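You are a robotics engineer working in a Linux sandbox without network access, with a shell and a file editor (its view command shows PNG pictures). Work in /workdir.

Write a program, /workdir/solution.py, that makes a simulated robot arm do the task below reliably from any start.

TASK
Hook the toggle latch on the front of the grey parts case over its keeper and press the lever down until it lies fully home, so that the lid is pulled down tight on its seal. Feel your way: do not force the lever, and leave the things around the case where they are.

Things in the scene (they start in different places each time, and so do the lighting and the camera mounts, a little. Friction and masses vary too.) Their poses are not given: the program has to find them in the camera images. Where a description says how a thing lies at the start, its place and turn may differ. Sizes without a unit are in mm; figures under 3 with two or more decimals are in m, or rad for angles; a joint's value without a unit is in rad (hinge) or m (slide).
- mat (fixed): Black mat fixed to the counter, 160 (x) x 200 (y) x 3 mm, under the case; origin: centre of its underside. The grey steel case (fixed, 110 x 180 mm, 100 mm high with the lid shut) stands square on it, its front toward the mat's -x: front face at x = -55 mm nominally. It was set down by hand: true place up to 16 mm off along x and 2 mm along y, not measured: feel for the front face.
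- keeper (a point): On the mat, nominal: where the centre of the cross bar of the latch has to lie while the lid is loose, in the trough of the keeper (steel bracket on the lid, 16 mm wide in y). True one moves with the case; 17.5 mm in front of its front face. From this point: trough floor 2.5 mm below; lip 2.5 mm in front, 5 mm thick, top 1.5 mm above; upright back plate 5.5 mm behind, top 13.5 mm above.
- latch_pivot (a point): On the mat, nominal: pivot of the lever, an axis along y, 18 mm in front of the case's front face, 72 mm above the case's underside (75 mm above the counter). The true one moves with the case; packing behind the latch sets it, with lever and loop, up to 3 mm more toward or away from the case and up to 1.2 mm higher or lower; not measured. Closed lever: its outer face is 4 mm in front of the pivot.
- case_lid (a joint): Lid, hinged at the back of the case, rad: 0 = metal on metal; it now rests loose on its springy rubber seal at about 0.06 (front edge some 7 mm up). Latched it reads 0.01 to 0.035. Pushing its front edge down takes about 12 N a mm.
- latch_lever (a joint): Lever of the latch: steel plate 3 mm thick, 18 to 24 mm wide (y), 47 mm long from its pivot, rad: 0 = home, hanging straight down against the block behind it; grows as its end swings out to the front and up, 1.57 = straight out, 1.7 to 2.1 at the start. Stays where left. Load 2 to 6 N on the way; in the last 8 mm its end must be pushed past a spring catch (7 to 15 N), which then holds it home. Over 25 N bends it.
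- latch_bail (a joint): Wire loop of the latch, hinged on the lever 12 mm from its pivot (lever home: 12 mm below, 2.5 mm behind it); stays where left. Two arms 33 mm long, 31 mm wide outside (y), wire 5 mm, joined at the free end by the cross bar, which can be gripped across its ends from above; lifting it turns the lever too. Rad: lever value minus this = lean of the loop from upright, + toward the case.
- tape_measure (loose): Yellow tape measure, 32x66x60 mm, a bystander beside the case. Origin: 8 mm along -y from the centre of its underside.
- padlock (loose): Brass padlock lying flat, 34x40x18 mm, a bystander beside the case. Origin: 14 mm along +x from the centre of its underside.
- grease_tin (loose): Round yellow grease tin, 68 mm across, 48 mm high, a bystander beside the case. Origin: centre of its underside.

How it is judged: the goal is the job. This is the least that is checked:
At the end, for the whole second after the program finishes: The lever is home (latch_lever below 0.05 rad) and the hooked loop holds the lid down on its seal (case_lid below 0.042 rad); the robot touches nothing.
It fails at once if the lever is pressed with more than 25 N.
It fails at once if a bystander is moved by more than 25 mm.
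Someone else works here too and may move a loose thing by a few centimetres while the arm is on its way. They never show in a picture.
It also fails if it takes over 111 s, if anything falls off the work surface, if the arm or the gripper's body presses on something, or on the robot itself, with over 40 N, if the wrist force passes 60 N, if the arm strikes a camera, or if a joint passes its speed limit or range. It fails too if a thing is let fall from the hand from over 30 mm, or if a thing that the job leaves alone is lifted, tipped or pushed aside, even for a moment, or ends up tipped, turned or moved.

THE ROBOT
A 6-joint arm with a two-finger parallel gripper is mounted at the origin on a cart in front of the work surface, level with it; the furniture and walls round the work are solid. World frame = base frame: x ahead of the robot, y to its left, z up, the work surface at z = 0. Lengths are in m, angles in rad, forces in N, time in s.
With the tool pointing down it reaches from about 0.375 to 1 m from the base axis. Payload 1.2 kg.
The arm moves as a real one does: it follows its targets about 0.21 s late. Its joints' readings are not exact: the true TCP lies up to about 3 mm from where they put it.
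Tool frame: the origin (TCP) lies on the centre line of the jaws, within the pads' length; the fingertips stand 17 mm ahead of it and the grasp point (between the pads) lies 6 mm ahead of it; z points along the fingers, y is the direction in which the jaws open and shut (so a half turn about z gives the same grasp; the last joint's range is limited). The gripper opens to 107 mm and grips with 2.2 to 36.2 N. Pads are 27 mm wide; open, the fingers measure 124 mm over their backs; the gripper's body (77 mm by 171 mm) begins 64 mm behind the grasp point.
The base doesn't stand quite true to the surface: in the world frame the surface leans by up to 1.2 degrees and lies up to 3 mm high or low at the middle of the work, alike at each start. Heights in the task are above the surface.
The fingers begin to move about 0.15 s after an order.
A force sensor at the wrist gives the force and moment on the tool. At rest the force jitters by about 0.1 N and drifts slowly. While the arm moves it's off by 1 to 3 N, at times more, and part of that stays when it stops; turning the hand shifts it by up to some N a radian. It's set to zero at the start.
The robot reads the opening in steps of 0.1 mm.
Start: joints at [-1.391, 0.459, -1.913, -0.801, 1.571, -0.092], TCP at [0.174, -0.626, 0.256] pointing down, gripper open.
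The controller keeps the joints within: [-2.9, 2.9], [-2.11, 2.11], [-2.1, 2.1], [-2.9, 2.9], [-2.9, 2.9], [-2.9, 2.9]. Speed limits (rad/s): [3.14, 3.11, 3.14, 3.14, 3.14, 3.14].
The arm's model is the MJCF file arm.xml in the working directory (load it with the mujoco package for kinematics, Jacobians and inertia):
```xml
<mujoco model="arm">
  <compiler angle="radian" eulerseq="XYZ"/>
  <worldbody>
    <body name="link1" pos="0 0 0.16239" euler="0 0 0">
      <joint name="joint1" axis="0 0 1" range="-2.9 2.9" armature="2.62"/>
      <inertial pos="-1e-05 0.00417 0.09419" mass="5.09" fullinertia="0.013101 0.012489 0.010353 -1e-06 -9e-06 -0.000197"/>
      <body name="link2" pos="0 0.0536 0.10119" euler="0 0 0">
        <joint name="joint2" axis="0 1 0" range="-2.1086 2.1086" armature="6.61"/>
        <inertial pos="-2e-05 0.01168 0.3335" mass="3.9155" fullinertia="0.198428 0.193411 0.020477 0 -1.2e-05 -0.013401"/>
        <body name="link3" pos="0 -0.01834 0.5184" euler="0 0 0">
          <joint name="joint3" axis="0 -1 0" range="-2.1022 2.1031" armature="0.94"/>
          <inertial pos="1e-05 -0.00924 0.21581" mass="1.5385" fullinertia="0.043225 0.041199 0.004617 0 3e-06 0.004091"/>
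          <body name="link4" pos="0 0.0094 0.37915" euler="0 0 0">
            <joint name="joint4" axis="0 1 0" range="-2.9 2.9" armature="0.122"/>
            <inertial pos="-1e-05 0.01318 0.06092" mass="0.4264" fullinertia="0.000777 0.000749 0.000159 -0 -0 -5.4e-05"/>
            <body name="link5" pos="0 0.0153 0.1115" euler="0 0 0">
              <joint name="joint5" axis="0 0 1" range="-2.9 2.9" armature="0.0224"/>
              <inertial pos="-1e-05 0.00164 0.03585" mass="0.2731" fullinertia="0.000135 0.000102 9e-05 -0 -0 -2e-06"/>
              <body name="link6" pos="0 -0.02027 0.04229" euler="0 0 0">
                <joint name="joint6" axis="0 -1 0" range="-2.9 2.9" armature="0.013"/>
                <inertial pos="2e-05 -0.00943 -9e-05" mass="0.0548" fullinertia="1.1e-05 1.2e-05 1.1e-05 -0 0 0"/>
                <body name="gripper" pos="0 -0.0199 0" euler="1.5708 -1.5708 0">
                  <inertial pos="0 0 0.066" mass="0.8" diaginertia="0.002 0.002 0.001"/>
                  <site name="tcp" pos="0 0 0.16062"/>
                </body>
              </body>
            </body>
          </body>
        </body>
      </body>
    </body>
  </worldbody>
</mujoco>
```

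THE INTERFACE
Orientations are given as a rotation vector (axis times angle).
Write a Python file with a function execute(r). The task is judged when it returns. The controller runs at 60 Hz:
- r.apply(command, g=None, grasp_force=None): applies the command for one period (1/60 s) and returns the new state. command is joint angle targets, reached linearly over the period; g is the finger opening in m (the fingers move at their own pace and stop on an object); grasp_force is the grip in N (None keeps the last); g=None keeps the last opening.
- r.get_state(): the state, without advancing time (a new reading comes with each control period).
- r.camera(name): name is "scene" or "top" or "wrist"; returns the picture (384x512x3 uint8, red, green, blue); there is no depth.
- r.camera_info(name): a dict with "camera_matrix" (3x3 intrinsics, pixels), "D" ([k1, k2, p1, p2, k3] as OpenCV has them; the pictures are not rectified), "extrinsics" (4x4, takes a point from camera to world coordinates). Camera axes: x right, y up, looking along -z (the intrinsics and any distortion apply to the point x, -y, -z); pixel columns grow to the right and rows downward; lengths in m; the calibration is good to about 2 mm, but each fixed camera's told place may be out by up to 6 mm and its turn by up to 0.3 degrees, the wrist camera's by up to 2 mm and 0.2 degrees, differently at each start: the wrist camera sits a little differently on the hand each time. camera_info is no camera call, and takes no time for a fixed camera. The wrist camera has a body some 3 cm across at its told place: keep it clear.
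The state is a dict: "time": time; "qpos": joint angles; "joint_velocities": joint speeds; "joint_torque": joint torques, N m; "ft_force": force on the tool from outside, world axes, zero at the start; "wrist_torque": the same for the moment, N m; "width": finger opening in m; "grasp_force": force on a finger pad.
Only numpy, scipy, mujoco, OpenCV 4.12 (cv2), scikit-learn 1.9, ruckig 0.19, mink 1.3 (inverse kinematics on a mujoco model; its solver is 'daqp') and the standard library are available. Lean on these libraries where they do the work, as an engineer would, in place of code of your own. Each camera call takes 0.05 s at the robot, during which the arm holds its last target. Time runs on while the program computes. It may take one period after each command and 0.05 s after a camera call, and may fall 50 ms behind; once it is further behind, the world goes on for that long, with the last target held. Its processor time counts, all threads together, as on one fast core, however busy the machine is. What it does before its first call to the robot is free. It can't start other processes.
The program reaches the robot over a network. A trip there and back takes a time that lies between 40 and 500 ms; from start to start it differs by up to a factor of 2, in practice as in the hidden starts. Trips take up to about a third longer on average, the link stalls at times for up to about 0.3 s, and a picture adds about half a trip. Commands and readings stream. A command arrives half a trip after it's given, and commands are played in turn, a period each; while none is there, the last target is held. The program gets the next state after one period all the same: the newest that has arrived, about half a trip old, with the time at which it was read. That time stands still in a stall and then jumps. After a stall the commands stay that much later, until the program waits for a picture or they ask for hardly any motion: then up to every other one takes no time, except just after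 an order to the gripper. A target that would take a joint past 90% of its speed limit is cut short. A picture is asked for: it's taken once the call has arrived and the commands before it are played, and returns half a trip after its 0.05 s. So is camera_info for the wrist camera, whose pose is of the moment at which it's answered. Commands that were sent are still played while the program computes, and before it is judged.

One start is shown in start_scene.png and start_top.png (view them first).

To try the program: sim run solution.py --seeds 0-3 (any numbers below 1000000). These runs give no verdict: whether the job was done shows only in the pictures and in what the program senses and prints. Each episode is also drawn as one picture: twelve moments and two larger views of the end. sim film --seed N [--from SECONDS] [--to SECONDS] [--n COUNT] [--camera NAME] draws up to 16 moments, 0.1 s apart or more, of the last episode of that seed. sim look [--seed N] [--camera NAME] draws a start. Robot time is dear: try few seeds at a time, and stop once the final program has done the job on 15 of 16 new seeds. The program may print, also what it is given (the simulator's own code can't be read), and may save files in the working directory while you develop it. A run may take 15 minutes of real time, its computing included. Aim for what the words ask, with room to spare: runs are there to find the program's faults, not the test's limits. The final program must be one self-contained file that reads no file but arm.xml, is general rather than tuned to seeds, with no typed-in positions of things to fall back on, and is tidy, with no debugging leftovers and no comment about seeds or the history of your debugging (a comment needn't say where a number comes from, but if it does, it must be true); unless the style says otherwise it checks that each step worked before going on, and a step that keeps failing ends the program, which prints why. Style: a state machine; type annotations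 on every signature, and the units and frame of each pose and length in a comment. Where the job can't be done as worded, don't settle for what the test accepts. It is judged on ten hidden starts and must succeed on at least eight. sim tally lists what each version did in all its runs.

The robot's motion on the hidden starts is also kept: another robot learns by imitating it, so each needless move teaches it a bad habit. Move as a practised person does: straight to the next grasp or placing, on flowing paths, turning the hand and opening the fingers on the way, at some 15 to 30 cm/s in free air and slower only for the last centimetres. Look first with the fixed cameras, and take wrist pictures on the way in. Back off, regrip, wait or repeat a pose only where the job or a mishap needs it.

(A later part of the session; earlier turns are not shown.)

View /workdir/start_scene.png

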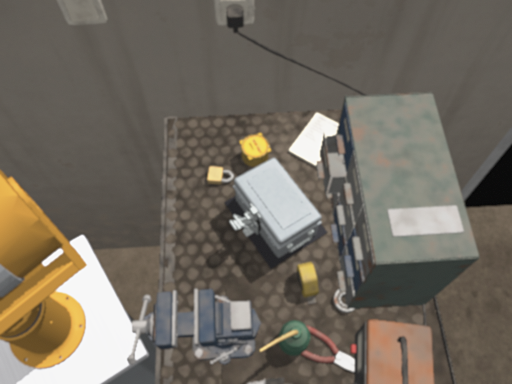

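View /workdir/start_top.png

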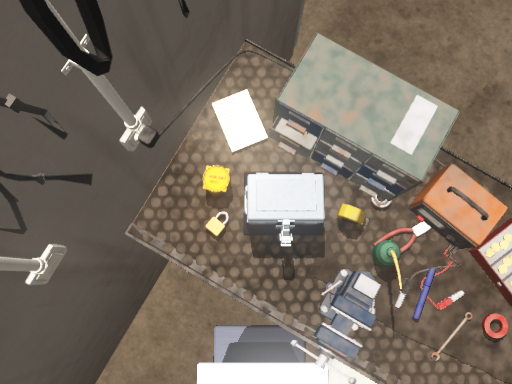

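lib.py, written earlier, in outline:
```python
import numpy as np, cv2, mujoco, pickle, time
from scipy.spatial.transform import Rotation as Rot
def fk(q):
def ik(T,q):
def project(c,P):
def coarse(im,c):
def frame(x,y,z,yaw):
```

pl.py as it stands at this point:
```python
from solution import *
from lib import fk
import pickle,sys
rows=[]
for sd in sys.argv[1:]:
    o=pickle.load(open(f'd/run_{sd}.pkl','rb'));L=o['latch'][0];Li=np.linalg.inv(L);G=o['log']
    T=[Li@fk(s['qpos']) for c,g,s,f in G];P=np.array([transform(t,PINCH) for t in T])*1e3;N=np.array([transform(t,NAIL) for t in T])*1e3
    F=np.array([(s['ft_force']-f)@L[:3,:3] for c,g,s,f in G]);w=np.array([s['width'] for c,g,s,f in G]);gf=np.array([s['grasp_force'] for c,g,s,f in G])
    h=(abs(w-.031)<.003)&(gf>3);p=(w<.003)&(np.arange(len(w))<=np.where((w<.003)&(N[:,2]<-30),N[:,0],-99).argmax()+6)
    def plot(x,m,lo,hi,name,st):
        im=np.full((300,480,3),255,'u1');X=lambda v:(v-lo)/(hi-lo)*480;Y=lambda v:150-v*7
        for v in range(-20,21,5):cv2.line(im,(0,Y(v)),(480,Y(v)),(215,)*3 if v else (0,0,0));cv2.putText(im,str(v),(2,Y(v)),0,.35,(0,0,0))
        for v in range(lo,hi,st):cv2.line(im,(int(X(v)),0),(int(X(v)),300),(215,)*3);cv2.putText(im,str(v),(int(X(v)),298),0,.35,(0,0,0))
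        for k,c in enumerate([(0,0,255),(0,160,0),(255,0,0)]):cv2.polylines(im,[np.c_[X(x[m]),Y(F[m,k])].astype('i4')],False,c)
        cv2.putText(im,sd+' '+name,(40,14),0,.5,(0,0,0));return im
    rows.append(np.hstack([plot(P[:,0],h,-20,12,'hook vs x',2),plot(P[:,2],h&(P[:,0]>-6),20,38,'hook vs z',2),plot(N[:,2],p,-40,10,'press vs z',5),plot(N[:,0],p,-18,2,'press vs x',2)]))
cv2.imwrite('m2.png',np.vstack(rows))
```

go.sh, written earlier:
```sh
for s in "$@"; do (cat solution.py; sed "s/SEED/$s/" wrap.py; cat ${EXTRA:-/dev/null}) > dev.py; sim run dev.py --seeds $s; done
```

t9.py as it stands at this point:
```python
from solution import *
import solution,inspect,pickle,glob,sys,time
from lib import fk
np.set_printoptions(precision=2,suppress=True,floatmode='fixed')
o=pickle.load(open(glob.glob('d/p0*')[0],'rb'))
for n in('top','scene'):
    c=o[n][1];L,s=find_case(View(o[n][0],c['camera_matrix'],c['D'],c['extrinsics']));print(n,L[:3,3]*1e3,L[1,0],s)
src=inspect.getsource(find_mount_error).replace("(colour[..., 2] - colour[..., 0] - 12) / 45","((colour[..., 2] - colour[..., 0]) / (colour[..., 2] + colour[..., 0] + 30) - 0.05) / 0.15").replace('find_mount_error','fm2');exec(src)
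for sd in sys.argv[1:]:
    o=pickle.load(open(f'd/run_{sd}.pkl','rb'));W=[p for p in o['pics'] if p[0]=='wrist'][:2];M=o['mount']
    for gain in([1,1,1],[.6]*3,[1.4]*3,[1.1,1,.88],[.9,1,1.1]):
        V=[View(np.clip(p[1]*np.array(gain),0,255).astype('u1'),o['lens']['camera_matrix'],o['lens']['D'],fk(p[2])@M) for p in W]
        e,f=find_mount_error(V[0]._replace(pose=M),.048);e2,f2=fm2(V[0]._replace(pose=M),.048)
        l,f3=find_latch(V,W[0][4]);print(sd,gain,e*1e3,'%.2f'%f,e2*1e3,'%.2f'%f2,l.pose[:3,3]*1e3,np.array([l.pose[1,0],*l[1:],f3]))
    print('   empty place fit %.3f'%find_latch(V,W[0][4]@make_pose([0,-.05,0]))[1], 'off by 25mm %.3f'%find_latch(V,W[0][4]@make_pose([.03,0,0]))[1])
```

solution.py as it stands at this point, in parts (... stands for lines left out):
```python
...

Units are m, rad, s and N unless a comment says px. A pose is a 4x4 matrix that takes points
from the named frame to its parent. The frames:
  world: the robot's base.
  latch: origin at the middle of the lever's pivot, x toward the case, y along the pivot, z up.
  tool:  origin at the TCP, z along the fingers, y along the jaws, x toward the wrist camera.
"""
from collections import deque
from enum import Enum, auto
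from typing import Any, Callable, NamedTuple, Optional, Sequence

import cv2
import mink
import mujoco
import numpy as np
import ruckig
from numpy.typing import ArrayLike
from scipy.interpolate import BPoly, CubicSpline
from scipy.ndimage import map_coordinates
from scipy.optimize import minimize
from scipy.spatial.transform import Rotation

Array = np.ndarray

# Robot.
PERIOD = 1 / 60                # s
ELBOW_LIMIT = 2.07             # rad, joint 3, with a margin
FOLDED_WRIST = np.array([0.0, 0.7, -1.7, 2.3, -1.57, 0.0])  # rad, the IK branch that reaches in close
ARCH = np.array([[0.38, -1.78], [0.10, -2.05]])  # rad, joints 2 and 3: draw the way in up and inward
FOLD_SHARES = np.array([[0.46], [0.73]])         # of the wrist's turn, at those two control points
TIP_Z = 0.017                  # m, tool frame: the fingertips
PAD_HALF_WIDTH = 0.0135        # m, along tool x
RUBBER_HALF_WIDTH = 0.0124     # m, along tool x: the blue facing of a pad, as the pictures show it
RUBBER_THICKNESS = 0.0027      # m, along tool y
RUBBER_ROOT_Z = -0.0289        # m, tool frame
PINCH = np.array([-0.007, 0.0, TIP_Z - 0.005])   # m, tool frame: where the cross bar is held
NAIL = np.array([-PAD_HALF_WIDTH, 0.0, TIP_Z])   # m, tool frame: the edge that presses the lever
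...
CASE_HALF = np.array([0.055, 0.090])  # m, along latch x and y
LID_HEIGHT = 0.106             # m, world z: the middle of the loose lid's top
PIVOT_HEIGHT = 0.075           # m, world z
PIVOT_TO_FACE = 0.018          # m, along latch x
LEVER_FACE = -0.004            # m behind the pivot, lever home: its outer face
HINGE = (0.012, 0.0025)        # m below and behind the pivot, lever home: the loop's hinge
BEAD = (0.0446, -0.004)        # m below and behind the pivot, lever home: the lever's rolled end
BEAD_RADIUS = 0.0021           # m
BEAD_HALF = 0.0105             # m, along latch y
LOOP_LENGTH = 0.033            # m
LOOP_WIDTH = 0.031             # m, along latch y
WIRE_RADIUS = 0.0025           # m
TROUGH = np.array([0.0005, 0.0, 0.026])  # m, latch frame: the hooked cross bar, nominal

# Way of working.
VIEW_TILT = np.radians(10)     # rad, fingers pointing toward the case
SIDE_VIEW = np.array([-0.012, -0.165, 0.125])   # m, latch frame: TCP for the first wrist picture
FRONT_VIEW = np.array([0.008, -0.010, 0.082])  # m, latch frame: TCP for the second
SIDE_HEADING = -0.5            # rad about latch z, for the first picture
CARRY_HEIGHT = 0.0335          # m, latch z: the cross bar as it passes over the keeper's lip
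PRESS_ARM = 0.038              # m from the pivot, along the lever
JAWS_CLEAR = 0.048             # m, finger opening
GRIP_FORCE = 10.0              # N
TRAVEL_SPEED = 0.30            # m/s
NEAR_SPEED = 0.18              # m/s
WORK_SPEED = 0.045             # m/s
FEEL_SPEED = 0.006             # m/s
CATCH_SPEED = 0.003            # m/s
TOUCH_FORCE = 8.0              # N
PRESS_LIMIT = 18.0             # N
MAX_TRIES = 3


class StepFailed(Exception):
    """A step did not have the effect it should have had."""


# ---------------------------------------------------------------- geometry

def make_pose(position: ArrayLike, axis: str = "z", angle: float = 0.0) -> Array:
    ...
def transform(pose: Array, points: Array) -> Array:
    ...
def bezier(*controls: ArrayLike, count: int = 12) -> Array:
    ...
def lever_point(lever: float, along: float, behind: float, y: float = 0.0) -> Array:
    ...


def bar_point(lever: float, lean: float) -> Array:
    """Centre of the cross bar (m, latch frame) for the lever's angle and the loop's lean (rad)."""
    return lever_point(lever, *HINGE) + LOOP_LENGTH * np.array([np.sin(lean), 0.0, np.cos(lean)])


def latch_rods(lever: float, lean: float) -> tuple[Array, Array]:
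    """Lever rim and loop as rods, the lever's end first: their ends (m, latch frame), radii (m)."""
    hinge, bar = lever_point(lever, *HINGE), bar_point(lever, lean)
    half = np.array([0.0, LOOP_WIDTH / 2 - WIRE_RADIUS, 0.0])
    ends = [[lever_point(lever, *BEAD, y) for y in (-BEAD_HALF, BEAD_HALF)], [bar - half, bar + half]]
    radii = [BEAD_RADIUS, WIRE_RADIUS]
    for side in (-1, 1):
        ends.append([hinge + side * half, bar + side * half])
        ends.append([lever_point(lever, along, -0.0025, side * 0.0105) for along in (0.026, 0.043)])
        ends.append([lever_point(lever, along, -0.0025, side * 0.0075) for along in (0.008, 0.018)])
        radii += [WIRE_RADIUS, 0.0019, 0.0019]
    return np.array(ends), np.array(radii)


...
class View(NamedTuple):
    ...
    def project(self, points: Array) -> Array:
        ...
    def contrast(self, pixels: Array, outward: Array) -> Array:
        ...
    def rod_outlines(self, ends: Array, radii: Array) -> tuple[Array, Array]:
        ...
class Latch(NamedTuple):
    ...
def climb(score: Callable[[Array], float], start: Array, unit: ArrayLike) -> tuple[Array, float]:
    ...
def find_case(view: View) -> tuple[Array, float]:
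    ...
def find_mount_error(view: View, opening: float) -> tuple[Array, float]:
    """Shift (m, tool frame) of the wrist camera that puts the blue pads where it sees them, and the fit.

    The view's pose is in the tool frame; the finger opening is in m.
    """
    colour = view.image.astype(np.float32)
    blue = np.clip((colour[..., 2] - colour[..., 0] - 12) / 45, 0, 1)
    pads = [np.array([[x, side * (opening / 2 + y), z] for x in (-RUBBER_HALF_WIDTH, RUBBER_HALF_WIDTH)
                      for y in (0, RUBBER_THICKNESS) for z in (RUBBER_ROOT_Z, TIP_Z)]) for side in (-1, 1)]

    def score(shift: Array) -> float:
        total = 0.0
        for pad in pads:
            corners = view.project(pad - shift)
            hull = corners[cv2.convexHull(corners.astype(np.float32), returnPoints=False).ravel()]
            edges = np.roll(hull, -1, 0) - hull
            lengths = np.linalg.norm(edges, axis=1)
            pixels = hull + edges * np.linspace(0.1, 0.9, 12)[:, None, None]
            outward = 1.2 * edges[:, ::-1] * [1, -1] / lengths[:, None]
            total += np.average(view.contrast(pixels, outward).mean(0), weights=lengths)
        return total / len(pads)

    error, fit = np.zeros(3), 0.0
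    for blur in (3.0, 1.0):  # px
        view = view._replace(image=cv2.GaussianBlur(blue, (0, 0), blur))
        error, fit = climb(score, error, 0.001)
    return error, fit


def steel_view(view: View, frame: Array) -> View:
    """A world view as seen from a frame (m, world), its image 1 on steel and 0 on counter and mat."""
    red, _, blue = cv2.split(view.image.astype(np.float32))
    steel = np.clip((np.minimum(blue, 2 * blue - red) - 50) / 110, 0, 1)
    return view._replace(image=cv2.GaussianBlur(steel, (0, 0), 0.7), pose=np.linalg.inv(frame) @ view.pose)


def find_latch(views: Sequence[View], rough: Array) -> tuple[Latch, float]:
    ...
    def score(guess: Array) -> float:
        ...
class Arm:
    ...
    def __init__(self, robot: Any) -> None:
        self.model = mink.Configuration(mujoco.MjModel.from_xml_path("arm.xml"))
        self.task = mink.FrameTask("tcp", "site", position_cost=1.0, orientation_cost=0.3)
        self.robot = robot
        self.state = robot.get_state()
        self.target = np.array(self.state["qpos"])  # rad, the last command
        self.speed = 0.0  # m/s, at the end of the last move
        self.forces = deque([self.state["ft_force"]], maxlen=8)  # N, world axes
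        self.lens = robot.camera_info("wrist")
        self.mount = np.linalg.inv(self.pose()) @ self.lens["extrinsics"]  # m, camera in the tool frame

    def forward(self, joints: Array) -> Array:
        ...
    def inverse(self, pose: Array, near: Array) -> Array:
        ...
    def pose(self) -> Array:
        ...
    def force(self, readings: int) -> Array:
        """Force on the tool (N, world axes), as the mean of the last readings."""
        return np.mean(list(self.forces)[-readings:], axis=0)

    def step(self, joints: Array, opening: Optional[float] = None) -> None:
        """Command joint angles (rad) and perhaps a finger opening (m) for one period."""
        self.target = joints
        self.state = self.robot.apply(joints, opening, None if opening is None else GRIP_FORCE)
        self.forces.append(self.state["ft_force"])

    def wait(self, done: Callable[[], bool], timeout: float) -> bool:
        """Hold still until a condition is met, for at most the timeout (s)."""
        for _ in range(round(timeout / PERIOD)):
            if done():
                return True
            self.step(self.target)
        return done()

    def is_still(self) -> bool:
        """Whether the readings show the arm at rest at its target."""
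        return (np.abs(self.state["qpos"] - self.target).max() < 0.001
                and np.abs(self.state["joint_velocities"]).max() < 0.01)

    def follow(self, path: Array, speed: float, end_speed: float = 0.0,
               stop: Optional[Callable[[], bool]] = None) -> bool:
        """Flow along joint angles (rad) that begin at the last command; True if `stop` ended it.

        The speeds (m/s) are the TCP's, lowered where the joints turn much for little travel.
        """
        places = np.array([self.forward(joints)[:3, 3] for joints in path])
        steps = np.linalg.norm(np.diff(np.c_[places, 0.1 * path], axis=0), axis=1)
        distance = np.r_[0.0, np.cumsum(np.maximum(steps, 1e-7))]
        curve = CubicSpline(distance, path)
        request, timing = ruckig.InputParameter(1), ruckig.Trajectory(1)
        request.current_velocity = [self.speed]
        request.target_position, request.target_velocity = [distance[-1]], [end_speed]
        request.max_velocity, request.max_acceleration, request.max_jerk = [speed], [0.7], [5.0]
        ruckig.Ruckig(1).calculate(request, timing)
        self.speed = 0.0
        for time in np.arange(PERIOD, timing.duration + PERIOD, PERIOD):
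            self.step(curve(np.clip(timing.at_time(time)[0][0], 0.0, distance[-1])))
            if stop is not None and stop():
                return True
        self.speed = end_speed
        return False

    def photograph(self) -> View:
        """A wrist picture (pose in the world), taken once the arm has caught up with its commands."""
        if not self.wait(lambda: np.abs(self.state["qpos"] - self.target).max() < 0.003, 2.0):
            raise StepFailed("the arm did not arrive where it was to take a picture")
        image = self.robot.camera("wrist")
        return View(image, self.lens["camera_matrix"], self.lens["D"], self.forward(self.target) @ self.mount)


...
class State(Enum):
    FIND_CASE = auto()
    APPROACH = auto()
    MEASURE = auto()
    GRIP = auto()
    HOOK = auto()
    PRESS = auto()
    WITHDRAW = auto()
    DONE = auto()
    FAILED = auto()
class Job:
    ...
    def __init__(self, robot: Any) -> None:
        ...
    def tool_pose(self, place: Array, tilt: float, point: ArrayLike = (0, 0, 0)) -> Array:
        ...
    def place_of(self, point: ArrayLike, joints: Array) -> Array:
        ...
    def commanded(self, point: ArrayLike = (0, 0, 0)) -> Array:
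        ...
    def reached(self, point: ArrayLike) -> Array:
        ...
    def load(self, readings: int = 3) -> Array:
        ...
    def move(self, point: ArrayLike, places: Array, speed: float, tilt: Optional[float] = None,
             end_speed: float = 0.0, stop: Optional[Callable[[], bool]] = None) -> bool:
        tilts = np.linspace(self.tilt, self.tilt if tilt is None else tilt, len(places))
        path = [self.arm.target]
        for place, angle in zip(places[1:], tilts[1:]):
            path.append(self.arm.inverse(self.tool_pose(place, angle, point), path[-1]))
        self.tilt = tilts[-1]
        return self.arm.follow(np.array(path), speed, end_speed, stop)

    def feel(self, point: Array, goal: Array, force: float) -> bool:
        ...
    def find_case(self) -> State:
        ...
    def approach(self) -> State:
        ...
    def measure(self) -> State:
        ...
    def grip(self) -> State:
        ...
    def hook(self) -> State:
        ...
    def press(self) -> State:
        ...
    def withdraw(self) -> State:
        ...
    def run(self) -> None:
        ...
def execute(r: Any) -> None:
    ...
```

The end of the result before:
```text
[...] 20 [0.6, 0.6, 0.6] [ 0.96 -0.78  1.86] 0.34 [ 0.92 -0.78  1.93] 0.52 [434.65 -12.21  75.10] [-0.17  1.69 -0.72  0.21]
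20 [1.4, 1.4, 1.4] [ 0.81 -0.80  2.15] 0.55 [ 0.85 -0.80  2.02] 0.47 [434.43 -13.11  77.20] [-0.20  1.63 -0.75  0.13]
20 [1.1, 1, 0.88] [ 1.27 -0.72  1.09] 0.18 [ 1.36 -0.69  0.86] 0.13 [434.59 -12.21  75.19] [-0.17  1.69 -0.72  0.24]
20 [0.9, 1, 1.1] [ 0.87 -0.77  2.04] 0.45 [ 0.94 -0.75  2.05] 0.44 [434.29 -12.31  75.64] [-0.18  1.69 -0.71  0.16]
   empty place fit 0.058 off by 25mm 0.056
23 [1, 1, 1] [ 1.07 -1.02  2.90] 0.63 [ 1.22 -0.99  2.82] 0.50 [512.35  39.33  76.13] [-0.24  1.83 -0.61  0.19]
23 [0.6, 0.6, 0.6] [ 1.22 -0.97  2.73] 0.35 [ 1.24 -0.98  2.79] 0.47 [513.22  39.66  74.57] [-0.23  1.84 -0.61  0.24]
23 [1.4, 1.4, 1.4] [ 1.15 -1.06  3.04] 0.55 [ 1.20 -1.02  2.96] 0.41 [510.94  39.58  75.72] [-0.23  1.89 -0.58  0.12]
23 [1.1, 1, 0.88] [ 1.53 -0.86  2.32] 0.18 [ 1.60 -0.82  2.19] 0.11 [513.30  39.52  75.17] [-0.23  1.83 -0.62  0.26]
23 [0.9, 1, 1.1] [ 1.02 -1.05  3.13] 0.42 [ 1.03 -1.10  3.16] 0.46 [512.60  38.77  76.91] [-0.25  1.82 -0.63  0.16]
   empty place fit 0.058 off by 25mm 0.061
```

```bash
cd /workdir; python - <<'E'
s=open('solution.py').read()
def rep(a,b):
    global s
    assert a in s,a
    s=s.replace(a,b)
rep("from collections import deque\n","")
rep("ELBOW_LIMIT = 2.07             # rad, joint 3, with a margin\n","")
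rep("(colour[..., 2] - colour[..., 0] - 12) / 45","((blue - red) / (blue + red + 30) - 0.05) / 0.15")
rep("    colour = view.image.astype(np.float32)\n    blue = np.clip","    red, _, blue = cv2.split(view.image.astype(np.float32))\n    rubber = np.clip")
rep("cv2.GaussianBlur(blue, (0, 0), blur)","cv2.GaussianBlur(rubber, (0, 0), blur)")
rep("    steel = np.clip((np.minimum(blue, 2 * blue - red) - 50) / 110, 0, 1)\n","""    exposure = np.percentile(blue[:len(blue) // 3], 70) + 1  # the picture's top shows mostly counter
    steel = np.clip((np.minimum(blue, 2 * blue - red) / exposure - 0.65) / 1.6, 0, 1)
""")
a=s.index("# Way of working.");b=s.index("class StepFailed")
s=s[:a]+'''# Way of working. A tilt points the fingers toward the case, which draws the wrist back from it.
VIEW_TILT = np.radians(10)     # rad
REACHES = [0.42, 0.52]         # m from the base axis: the further out, the more tilt the elbow allows
GRIP_TILTS = np.radians([8, 24])    # rad, at those reaches
HOME_TILTS = np.radians([16, 26])   # rad, at those reaches: keeps the gripper's body off the keeper
SIDE_VIEW = np.array([-0.012, -0.165, 0.125])  # m, latch frame: TCP for the first wrist picture
SIDE_HEADING = -0.5            # rad about latch z, for that picture
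FRONT_VIEW = np.array([0.008, -0.010, 0.082])  # m, latch frame: TCP for the second
REST = np.array([-0.030, 0.0, 0.065])          # m, latch frame: TCP at the end
CARRY_LEVER = 2.17             # rad: lifts the cross bar well over the keeper's lip
FEEL_LEANS = (0.27, 0.72)      # rad: between these the cross bar meets the keeper's back plate
PRESS_ARM = 0.038              # m from the pivot, along the lever
CATCH_LEVER = 0.22             # rad: just short of the spring catch
PAST_CATCH = -0.0055           # m, latch x of the pressing edge
JAWS_CLEAR = 0.048             # m, finger opening
JAWS_SHUT = 0.003              # m, finger opening
TRAVEL_SPEED = 0.35            # m/s
NEAR_SPEED = 0.18              # m/s
WORK_SPEED = 0.04              # m/s
FEEL_SPEED = 0.005             # m/s
GRIP_FORCE = 10.0              # N
PLATE_FORCE = 7.0              # N: more than the friction of the loop's hinge
FLOOR_FORCE = 8.5              # N: more than the friction of the lever's pivot
SEAL_FORCE = 2.3               # N: least mean load of a lever that is drawing the lid down
HOME_FORCE = 3.5               # N: the rise that tells the block behind the lever
SWING_LIMIT = 14.0             # N
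PRESS_LIMIT = 18.0             # N
BUMP_LIMIT = 28.0              # N, away from the lever
MAX_TRIES = 3                  # of any one step


'''+s[b:]
rep("PINCH = ","TCP = np.zeros(3)              # m, tool frame\nPINCH = ")
rep("        self.forces = deque([self.state[\"ft_force\"]], maxlen=8)  # N, world axes\n","        self.history = [self.state]\n")
rep("np.mean(list(self.forces)[-readings:], axis=0)","np.mean([state[\"ft_force\"] for state in self.history[-readings:]], axis=0)")
rep("self.forces.append(self.state[\"ft_force\"])","self.history.append(self.state)")
a=s.index("    def is_still");b=s.index("    def follow")
s=s[:a]+'''    def arrive(self) -> None:
        """Let the arm catch up with its commands."""
        if not self.wait(lambda: np.abs(self.state["qpos"] - self.target).max() < 0.003, 2.5):
            raise StepFailed("the arm did not arrive where it was sent")

    def is_stalled(self) -> bool:
        """Whether the readings have stopped coming."""
        return self.history[-6:][0]["time"] == self.state["time"]

'''+s[b:]
rep("""            if stop is not None and stop():
""","""            if speed <= FEEL_SPEED:
                self.wait(lambda: not self.is_stalled(), 1.0)
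            if stop is not None and stop():
""")
a=s.index("        if not self.wait(lambda: np.abs(self.state[\"qpos\"] - self.target).max() < 0.003, 2.0)")
s=s[:a]+'''        self.arrive()
        image = self.robot.camera("wrist")
        self.step(self.target)
        return View(image, self.lens["camera_matrix"], self.lens["D"], self.pose() @ self.mount)


# ---------------------------------------------------------------- the job

class State(Enum):
    FIND_CASE = auto()
    APPROACH = auto()
    MEASURE = auto()
    GRIP = auto()
    CARRY = auto()
    SEAT = auto()
    SWING = auto()
    SNAP = auto()
    WITHDRAW = auto()
    LOOK_AGAIN = auto()
    EASE_OFF = auto()
    GIVE_UP = auto()
    DONE = auto()
    FAILED = auto()


class Job:
    """The state machine: each state's method does one step, checks it and returns the next state."""

    def __init__(self, robot: Any) -> None:
        self.robot = robot
        self.arm = Arm(robot)
        self.latch = Latch(np.eye(4), 0.0, 0.0)
        self.tilt = VIEW_TILT  # rad, at the end of the last move
        self.no_load = np.zeros(3)  # N, world axes: the sensor's reading with nothing touched
        self.swing_start = 0  # index into the arm's history

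    def run(self) -> None:
        """Go from state to state; the table gives each one's step and where its failure leads."""
        table = {
            State.FIND_CASE: (self.find_case, State.FIND_CASE),
            State.APPROACH: (self.approach, State.FAILED),
            State.MEASURE: (self.measure, State.LOOK_AGAIN),
            State.GRIP: (self.grip, State.LOOK_AGAIN),
            State.CARRY: (self.carry, State.LOOK_AGAIN),
            State.SEAT: (self.seat, State.LOOK_AGAIN),
            State.SWING: (self.swing, State.LOOK_AGAIN),
            State.SNAP: (self.snap, State.EASE_OFF),
            State.WITHDRAW: (self.withdraw, State.FAILED),
            State.LOOK_AGAIN: (self.look_again, State.FAILED),
            State.EASE_OFF: (self.ease_off, State.GIVE_UP),
            State.GIVE_UP: (self.give_up, State.FAILED),
        }
        failures = dict.fromkeys(table, 0)
        state = State.FIND_CASE
        while state in table:
            step, remedy = table[state]
            try:
                state = step()
            except StepFailed as reason:
                print(f"{state.name} failed: {reason}")
                failures[state] += 1
                if failures[state] < MAX_TRIES:
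                    state = remedy
                else:
                    state = State.FAILED if state is State.FIND_CASE else State.GIVE_UP
        print("The case is latched." if state is State.DONE else "Stopped, for the reason above.")

    # Places, forces and moves in the latch frame.

    def tool_pose(self, place: Array, tilt: float, point: Array = TCP, heading: float = 0.0) -> Array:
        """Tool pose (m, world) with a point (m, tool frame) at a place (m, latch frame); angles in rad."""
        return (self.latch.pose @ make_pose(place, "z", heading)
                @ make_pose(TCP, "y", np.pi - tilt) @ make_pose(-point))

    def place_of(self, point: Array, joints: Array) -> Array:
        """Where (m, latch frame) a point (m, tool frame) lies at joint angles (rad)."""
        return transform(np.linalg.inv(self.latch.pose) @ self.arm.forward(joints), point)

    def commanded(self, point: Array) -> Array:
        """Where (m, latch frame) a point (m, tool frame) was last sent."""
        return self.place_of(point, self.arm.target)

    def reached(self, point: Array) -> Array:
        """Where (m, latch frame) a point (m, tool frame) was last read to be."""
        return self.place_of(point, self.arm.state["qpos"])

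    def tilt_for(self, tilts: Array) -> float:
        """The tilt (rad) that suits the latch's distance from the base."""
        return float(np.interp(np.linalg.norm(self.latch.pose[:2, 3]), REACHES, tilts))

    def load(self) -> Array:
        """Force on the tool (N, latch axes)."""
        return (self.arm.force(3) - self.no_load) @ self.latch.pose[:3, :3]

    def guard(self, limit: float) -> bool:
        """A stop condition that fails the step when the load passes a limit (N)."""
        if np.linalg.norm(self.load()) > limit:
            raise StepFailed(f"the hand met more than {limit:.0f} N")
        return False

    def move(self, point: Array, places: Array, speed: float, end_speed: float = 0.0,
             tilt: Optional[float] = None, limit: float = BUMP_LIMIT,
             until: Callable[[], bool] = lambda: False) -> bool:
        """Lead a point (m, tool frame) through places (m, latch frame); True if `until` ended it.

        The first place stands for the last command. Speeds in m/s, final tilt in rad, limit in N.
        """
        tilts = np.linspace(self.tilt, self.tilt if tilt is None else tilt, len(places))
        path = [self.arm.target]
        for place, angle in zip(places[1:], tilts[1:]):
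            path.append(self.arm.inverse(self.tool_pose(place, angle, point), path[-1]))
        return self.arm.follow(np.array(path), speed, end_speed, lambda: until() or self.guard(limit))

    def travel(self, path: Array) -> None:
        """Flow through free air along joint angles (rad)."""
        self.arm.follow(path, TRAVEL_SPEED, stop=lambda: self.guard(BUMP_LIMIT))

    def side_view(self) -> Array:
        """Joint angles (rad) for the first wrist picture."""
        return self.arm.inverse(self.tool_pose(SIDE_VIEW, VIEW_TILT, heading=SIDE_HEADING), FOLDED_WRIST)

    def let_go(self) -> None:
        """Stop pushing and open the fingers."""
        self.arm.step(self.arm.target, JAWS_CLEAR)
        self.arm.follow(bezier(self.arm.target, self.arm.state["qpos"], count=2), WORK_SPEED)
        if not self.arm.wait(lambda: self.arm.state["width"] > LOOP_WIDTH + 0.002, 2.0):
            raise StepFailed("the fingers did not open")

    def leave(self) -> None:
        """Sweep back from the case and up to the resting place."""
        here = self.commanded(TCP)
        self.move(TCP, bezier(here, here - [0.025, 0, 0], REST), NEAR_SPEED, limit=np.inf)

    def get_clear(self) -> None:
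        """Leave the latch after a mishap, first releasing anything held."""
        if self.arm.state["width"] > 2 * JAWS_SHUT:
            self.let_go()
        self.leave()

    # The states.

    def find_case(self) -> State:
        """Find the case with a fixed camera."""
        for name in ("top", "scene"):
            info = self.robot.camera_info(name)
            view = View(self.robot.camera(name), info["camera_matrix"], info["D"], info["extrinsics"])
            rough, match = find_case(view)
            if match > 0.7:
                self.latch = self.latch._replace(pose=rough)
                return State.APPROACH
        raise StepFailed("the case shows in neither fixed camera")

    def approach(self) -> State:
        """Arch over the bench toward the case, folding the wrist under on the way."""
        start, goal = self.arm.target, self.side_view()
        via = np.c_[[goal[0]] * 2, ARCH, start[3:] + FOLD_SHARES * (goal - start)[3:]]  # rad
        self.arm.step(start, JAWS_CLEAR)
        self.travel(bezier(start, *via, goal, count=40))
        return State.MEASURE

    def measure(self) -> State:
        """Fit the latch to two wrist pictures taken on the way in."""
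        side = self.arm.photograph()
        goal = self.arm.inverse(self.tool_pose(FRONT_VIEW, VIEW_TILT), self.arm.target)
        self.travel(bezier(self.arm.target, goal))
        front = self.arm.photograph()
        error, fit = find_mount_error(side._replace(pose=self.arm.mount), self.arm.state["width"])
        if fit < 0.08 or np.abs(error).max() > 0.006:
            raise StepFailed("the wrist camera does not show the pads where they should be")
        fix = np.linalg.inv(self.arm.mount) @ make_pose(error) @ self.arm.mount  # m, camera frame
        latch, fit = find_latch([view._replace(pose=view.pose @ fix) for view in (side, front)], self.latch.pose)
        if fit < 0.11 or abs(latch.pose[2, 3] - PIVOT_HEIGHT) > 0.008:
            raise StepFailed("lever and loop do not show clearly in the wrist pictures")
        self.latch = latch
        return State.GRIP

    def grip(self) -> State:
        """Pinch the cross bar across its ends, near the pads' corner so that it can turn there."""
        bar = bar_point(self.latch.lever, self.latch.lean)  # m, latch frame
        self.move(PINCH, bezier(self.commanded(PINCH), bar + [0, 0, 0.035], bar), NEAR_SPEED,
                  tilt=self.tilt_for(GRIP_TILTS))
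        self.arm.step(self.arm.target, LOOP_WIDTH / 2)
        self.arm.wait(lambda: self.arm.state["width"] < JAWS_CLEAR - 0.001, 2.0)
        self.no_load = self.arm.force(8)
        held = self.arm.wait(lambda: self.holds_bar() and self.arm.history[-4]["grasp_force"] > GRIP_FORCE / 2, 1.5)
        if not held:
            raise StepFailed("the fingers did not close on the cross bar")
        centring = make_pose([0, self.reached(PINCH)[1], 0])  # m, latch frame: the arm gave way to the loop
        self.latch = self.latch._replace(pose=self.latch.pose @ centring)
        return State.CARRY

    def holds_bar(self) -> bool:
        """Whether the fingers press on something as wide as the loop."""
        return abs(self.arm.state["width"] - LOOP_WIDTH) < 0.002 and self.arm.state["grasp_force"] > GRIP_FORCE / 2

    def carry(self) -> State:
        """Swing the loop over the keeper's lip until the cross bar touches the back plate."""
        over = np.linspace([self.latch.lever, self.latch.lean], [CARRY_LEVER, FEEL_LEANS[0]], 8)  # rad
        self.move(PINCH, np.array([bar_point(*angles) for angles in over]), WORK_SPEED, FEEL_SPEED,
                  limit=PRESS_LIMIT)
        onward = np.array([bar_point(CARRY_LEVER, lean) for lean in np.linspace(*FEEL_LEANS, 5)])
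        touched = self.move(PINCH, onward, FEEL_SPEED, limit=PRESS_LIMIT,
                            until=lambda: self.load()[0] < -PLATE_FORCE and self.reached(PINCH)[0] > onward[0, 0])
        if not (touched and self.holds_bar()):
            raise StepFailed("the cross bar did not meet the keeper's back plate")
        return State.SEAT

    def seat(self) -> State:
        """Lower the cross bar along the back plate onto the floor of the trough, and let go."""
        touch = self.reached(PINCH)  # m, latch frame, as are the three places below
        off_plate, at_lip, below = (np.array([touch[0] - 0.001, 0, z])
                                    for z in (touch[2], TROUGH[2] + 0.003, TROUGH[2] - 0.007))
        self.move(PINCH, bezier(self.commanded(PINCH), off_plate, at_lip, count=6), WORK_SPEED / 2, FEEL_SPEED)
        touched = self.move(PINCH, bezier(at_lip, below, count=3), FEEL_SPEED,
                            until=lambda: self.load()[2] > FLOOR_FORCE and self.reached(PINCH)[2] < at_lip[2])
        if not (touched and self.holds_bar()):
            raise StepFailed("the cross bar did not come to rest in the trough")
        self.let_go()
        return State.SWING

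    def swing(self) -> State:
        """Draw back off the loop, shut the fingers and wipe the lever down as far as the catch."""
        clear = np.array([-0.018, 0, 0.025])  # m, latch frame: in front of the loop, above the lever
        arc = press_arc(1.8, CATCH_LEVER)
        self.move(NAIL, bezier(self.commanded(NAIL), clear, count=4), NEAR_SPEED, WORK_SPEED)
        self.no_load = self.arm.force(15)
        self.arm.step(self.arm.target, JAWS_SHUT)
        self.swing_start = len(self.arm.history)
        lead_in = bezier(clear, [arc[0, 0] + 0.004, 0, clear[2]], arc[0], count=5)[:-1]
        self.move(NAIL, np.vstack([lead_in, arc]), WORK_SPEED, FEEL_SPEED, self.tilt_for(HOME_TILTS), SWING_LIMIT)
        return State.SNAP

    def snap(self) -> State:
        """Creep through the catch until the force rises again, with the lever against its block."""
        least = np.inf  # N, the lightest push since the catch

        def is_home() -> bool:
            nonlocal least
            if self.reached(NAIL)[0] > PAST_CATCH:
                least = min(least, -self.load()[0])
            return -self.load()[0] > least + HOME_FORCE

        if not self.move(NAIL, press_arc(CATCH_LEVER, -0.2), FEEL_SPEED, limit=PRESS_LIMIT, until=is_home):
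            raise StepFailed("the lever was not felt against its block")
        return State.WITHDRAW

    def withdraw(self) -> State:
        """Take the hand away, and make sure from the load on the way down that the lid was drawn shut."""
        pressing = self.arm.history[self.swing_start:]
        self.leave()
        self.arm.arrive()
        pushes = []  # N, square to the lever
        for state in pressing:
            x, _, z = self.place_of(NAIL, state["qpos"])
            angle = np.arctan2(-x, -z)
            if 0.6 < angle < 1.2:
                pushes.append((state["ft_force"] - self.no_load) @ self.latch.pose[:3, :3]
                              @ [-np.cos(angle), 0, np.sin(angle)])
        if not pushes or np.mean(pushes) < SEAL_FORCE:
            raise StepFailed("the lever went home without the seal's load: the loop may be off the keeper")
        return State.DONE

    def look_again(self) -> State:
        """Go back to where the latch is measured."""
        self.get_clear()
        self.arm.step(self.arm.target, JAWS_CLEAR)
        self.travel(bezier(self.arm.target, self.side_view()))
        return State.MEASURE

    def ease_off(self) -> State:
        """Take the load off the lever before pressing it again."""
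        start = lever_point(CATCH_LEVER, PRESS_ARM, LEVER_FACE)  # m, latch frame
        self.move(NAIL, bezier(self.commanded(NAIL), start, count=3), WORK_SPEED, limit=np.inf)
        if not self.arm.wait(lambda: np.linalg.norm(self.load()) < SWING_LIMIT / 2, 1.0):
            raise StepFailed("the lever is jammed short of its catch")
        return State.SNAP

    def give_up(self) -> State:
        """Leave the latch as it is."""
        self.get_clear()
        return State.FAILED


def execute(r: Any) -> None:
    """Latch the case with the robot r."""
    cv2.setNumThreads(1)
    Job(r).run()
'''
rep('''def latch_rods(''','''def press_arc(start: float, end: float) -> Array:
    """The way (m, latch frame) of the pressed spot of the lever between two of its angles (rad)."""
    return np.array([lever_point(lever, PRESS_ARM, LEVER_FACE) for lever in np.linspace(start, end, 10)])


def latch_rods(''')
rep("        self.tilt = VIEW_TILT  # rad, at the end of the last move\n","")
rep("""        tilts = np.linspace(self.tilt, self.tilt if tilt is None else tilt, len(places))
""","""        fingers = self.arm.forward(self.arm.target)[:3, 2] @ self.latch.pose[:3, :3]
        present = np.arctan2(fingers[0], -fingers[2])
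        tilts = np.linspace(present, present if tilt is None else tilt, len(places))
""")
open('solution.py','w').write(s)
E
cat > t9.py <<'E'
from solution import *
import pickle,sys
from lib import fk
np.set_printoptions(precision=2,suppress=True,floatmode='fixed')
for sd in sys.argv[1:]:
    o=pickle.load(open(f'd/run_{sd}.pkl','rb'));W=[p for p in o['pics'] if p[0]=='wrist'][:2];M=o['mount'];A=[]
    for gain in([1,1,1],[.6]*3,[1.4]*3,[1.1,1,.88],[.9,1,1.1]):
        V=[View(np.clip(p[1]*np.array(gain),0,255).astype('u1'),o['lens']['camera_matrix'],o['lens']['D'],fk(p[2])@M) for p in W]
        l,f3=find_latch(V,W[0][4]);A.append([*l.pose[:3,3]*1e3,l.pose[1,0],*l[1:],f3])
    A=np.array(A);print(sd,[int(np.percentile(p[1][:128,:,2],70)) for p in W],A[0],'dev',abs(A-A[0]).max(0)[:-1],'minfit %.2f'%A[:,-1].min(),'empty %.3f'%find_latch(V,W[0][4]@make_pose([0,-.05,0]))[1])
E
python t9.py 0 31 42 20 23
cat > sm.py <<'E'
from solution import *
from lib import fk
import pickle,sys
for sd in sys.argv[1:]:
    o=pickle.load(open(f'd/run_{sd}.pkl','rb'));L=o['latch'][0];Li=np.linalg.inv(L);G=o['log']
    T=[Li@fk(s['qpos']) for c,g,s,f in G];P=np.array([transform(t,PINCH) for t in T])*1e3;N=np.array([transform(t,NAIL) for t in T])*1e3
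    F=np.array([(s['ft_force']-f)@L[:3,:3] for c,g,s,f in G]);w=np.array([s['width'] for c,g,s,f in G]);gf=np.array([s['grasp_force'] for c,g,s,f in G]);A=np.linalg.norm(F,axis=1)
    h=(abs(w-.031)<.003)&(gf>3);p=w<.005;a=np.arctan2(-N[:,0],-N[:,2]);m=p&(a>.6)&(a<1.2)&(np.arange(len(w))<np.where(p&(N[:,2]<-30),N[:,0],-99).argmax());lo=p&(N[:,2]<-30)
    v=np.linalg.norm(np.diff([fk(c)[:3,3] for c,*_ in G],axis=0),axis=1)*60
    print(sd,'pz %.1f lev %.2f lean %.2f | plate x %.1f F %.0f | low z %.1f F %.0f Fy %.0f | seal %.1f catch %.1f home x %.1f F %.1f | vmax %.2f q3 %.2f'%(L[2,3]*1e3,*o['latch'][1:],P[h,0].max(),-F[h,0].min(),P[h&(P[:,0]>-5),2].min(),F[h,2].max(),abs(F[h,1]).max(),(-F[m,0]*np.cos(a[m])+F[m,2]*np.sin(a[m])).mean(),A[lo&(N[:,0]>-11)&(N[:,0]<-5)].max(),N[lo,0].max(),A[p].max(),v.max(),min(c[2] for c,*_ in G)))
E
sh go.sh 11 41 48; python sm.py 11 41 48; python pl.py 11 41 48
```

View /workdir/m2.png

```text
0 [131, 86] [461.17 -59.40  74.65  -0.14   1.78  -0.72   0.20] dev [0.12 0.12 0.10 0.00 0.00 0.00] minfit 0.15 empty 0.050
31 [91, 83] [519.72 -68.48  75.58  -0.02   1.74  -0.72   0.19] dev [1.08 0.25 1.35 0.01 0.04 0.03] minfit 0.16 empty 0.037
42 [93, 88] [425.95 -56.60  73.89   0.36   2.01  -0.49   0.19] dev [0.65 0.21 0.44 0.01 0.02 0.01] minfit 0.17 empty 0.044
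20 [131, 94] [434.61 -12.21  75.20  -0.17   1.69  -0.72   0.20] dev [0.13 0.07 0.16 0.00 0.00 0.00] minfit 0.15 empty 0.067
23 [115, 96] [513.33  39.35  75.04  -0.24   1.82  -0.62   0.25] dev [1.60 0.63 0.67 0.02 0.06 0.05] minfit 0.15 empty 0.039
seed 11: ran (22.32 s, 0.35 s of it while the program computed)
  peaks (forces smoothed over 0.04 s; joint_speed as a share of its limit): {'wrist_N': 16.82, 'joint_speed': 0.55}
  printed:
    The case is latched.
seed 11 drawn, picture: /workdir/pics/film_14_11.png
1 run
seed 41: ran (23.3 s, 0.38 s of it while the program computed)
  peaks (forces smoothed over 0.04 s; joint_speed as a share of its limit): {'wrist_N': 17.81, 'joint_speed': 0.45}
  printed:
    The case is latched.
seed 41 drawn, picture: /workdir/pics/film_15_41.png
1 run
seed 48: ran (21.9 s, 0.41 s of it while the program computed)
  peaks (forces smoothed over 0.04 s; joint_speed as a share of its limit): {'wrist_N': 16.58, 'joint_speed': 0.5}
  printed:
    The case is latched.
seed 48 drawn, picture: /workdir/pics/film_16_48.png
1 run
11 pz 74.5 lev 1.77 lean -0.65 | plate x 2.3 F 11 | low z 25.6 F 17 Fy 3 | seal 5.1 catch 6.5 home x -1.8 F 10.1 | vmax 0.31 q3 -2.06
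41 pz 74.9 lev 1.83 lean -0.68 | plate x 5.0 F 12 | low z 24.9 F 16 Fy 4 | seal 4.2 catch 5.8 home x -2.2 F 10.8 | vmax 0.30 q3 -1.93
48 pz 73.4 lev 1.81 lean -0.63 | plate x 2.8 F 12 | low z 26.0 F 17 Fy 3 | seal 5.6 catch 5.6 home x -2.1 F 10.2 | vmax 0.30 q3 -2.00
```

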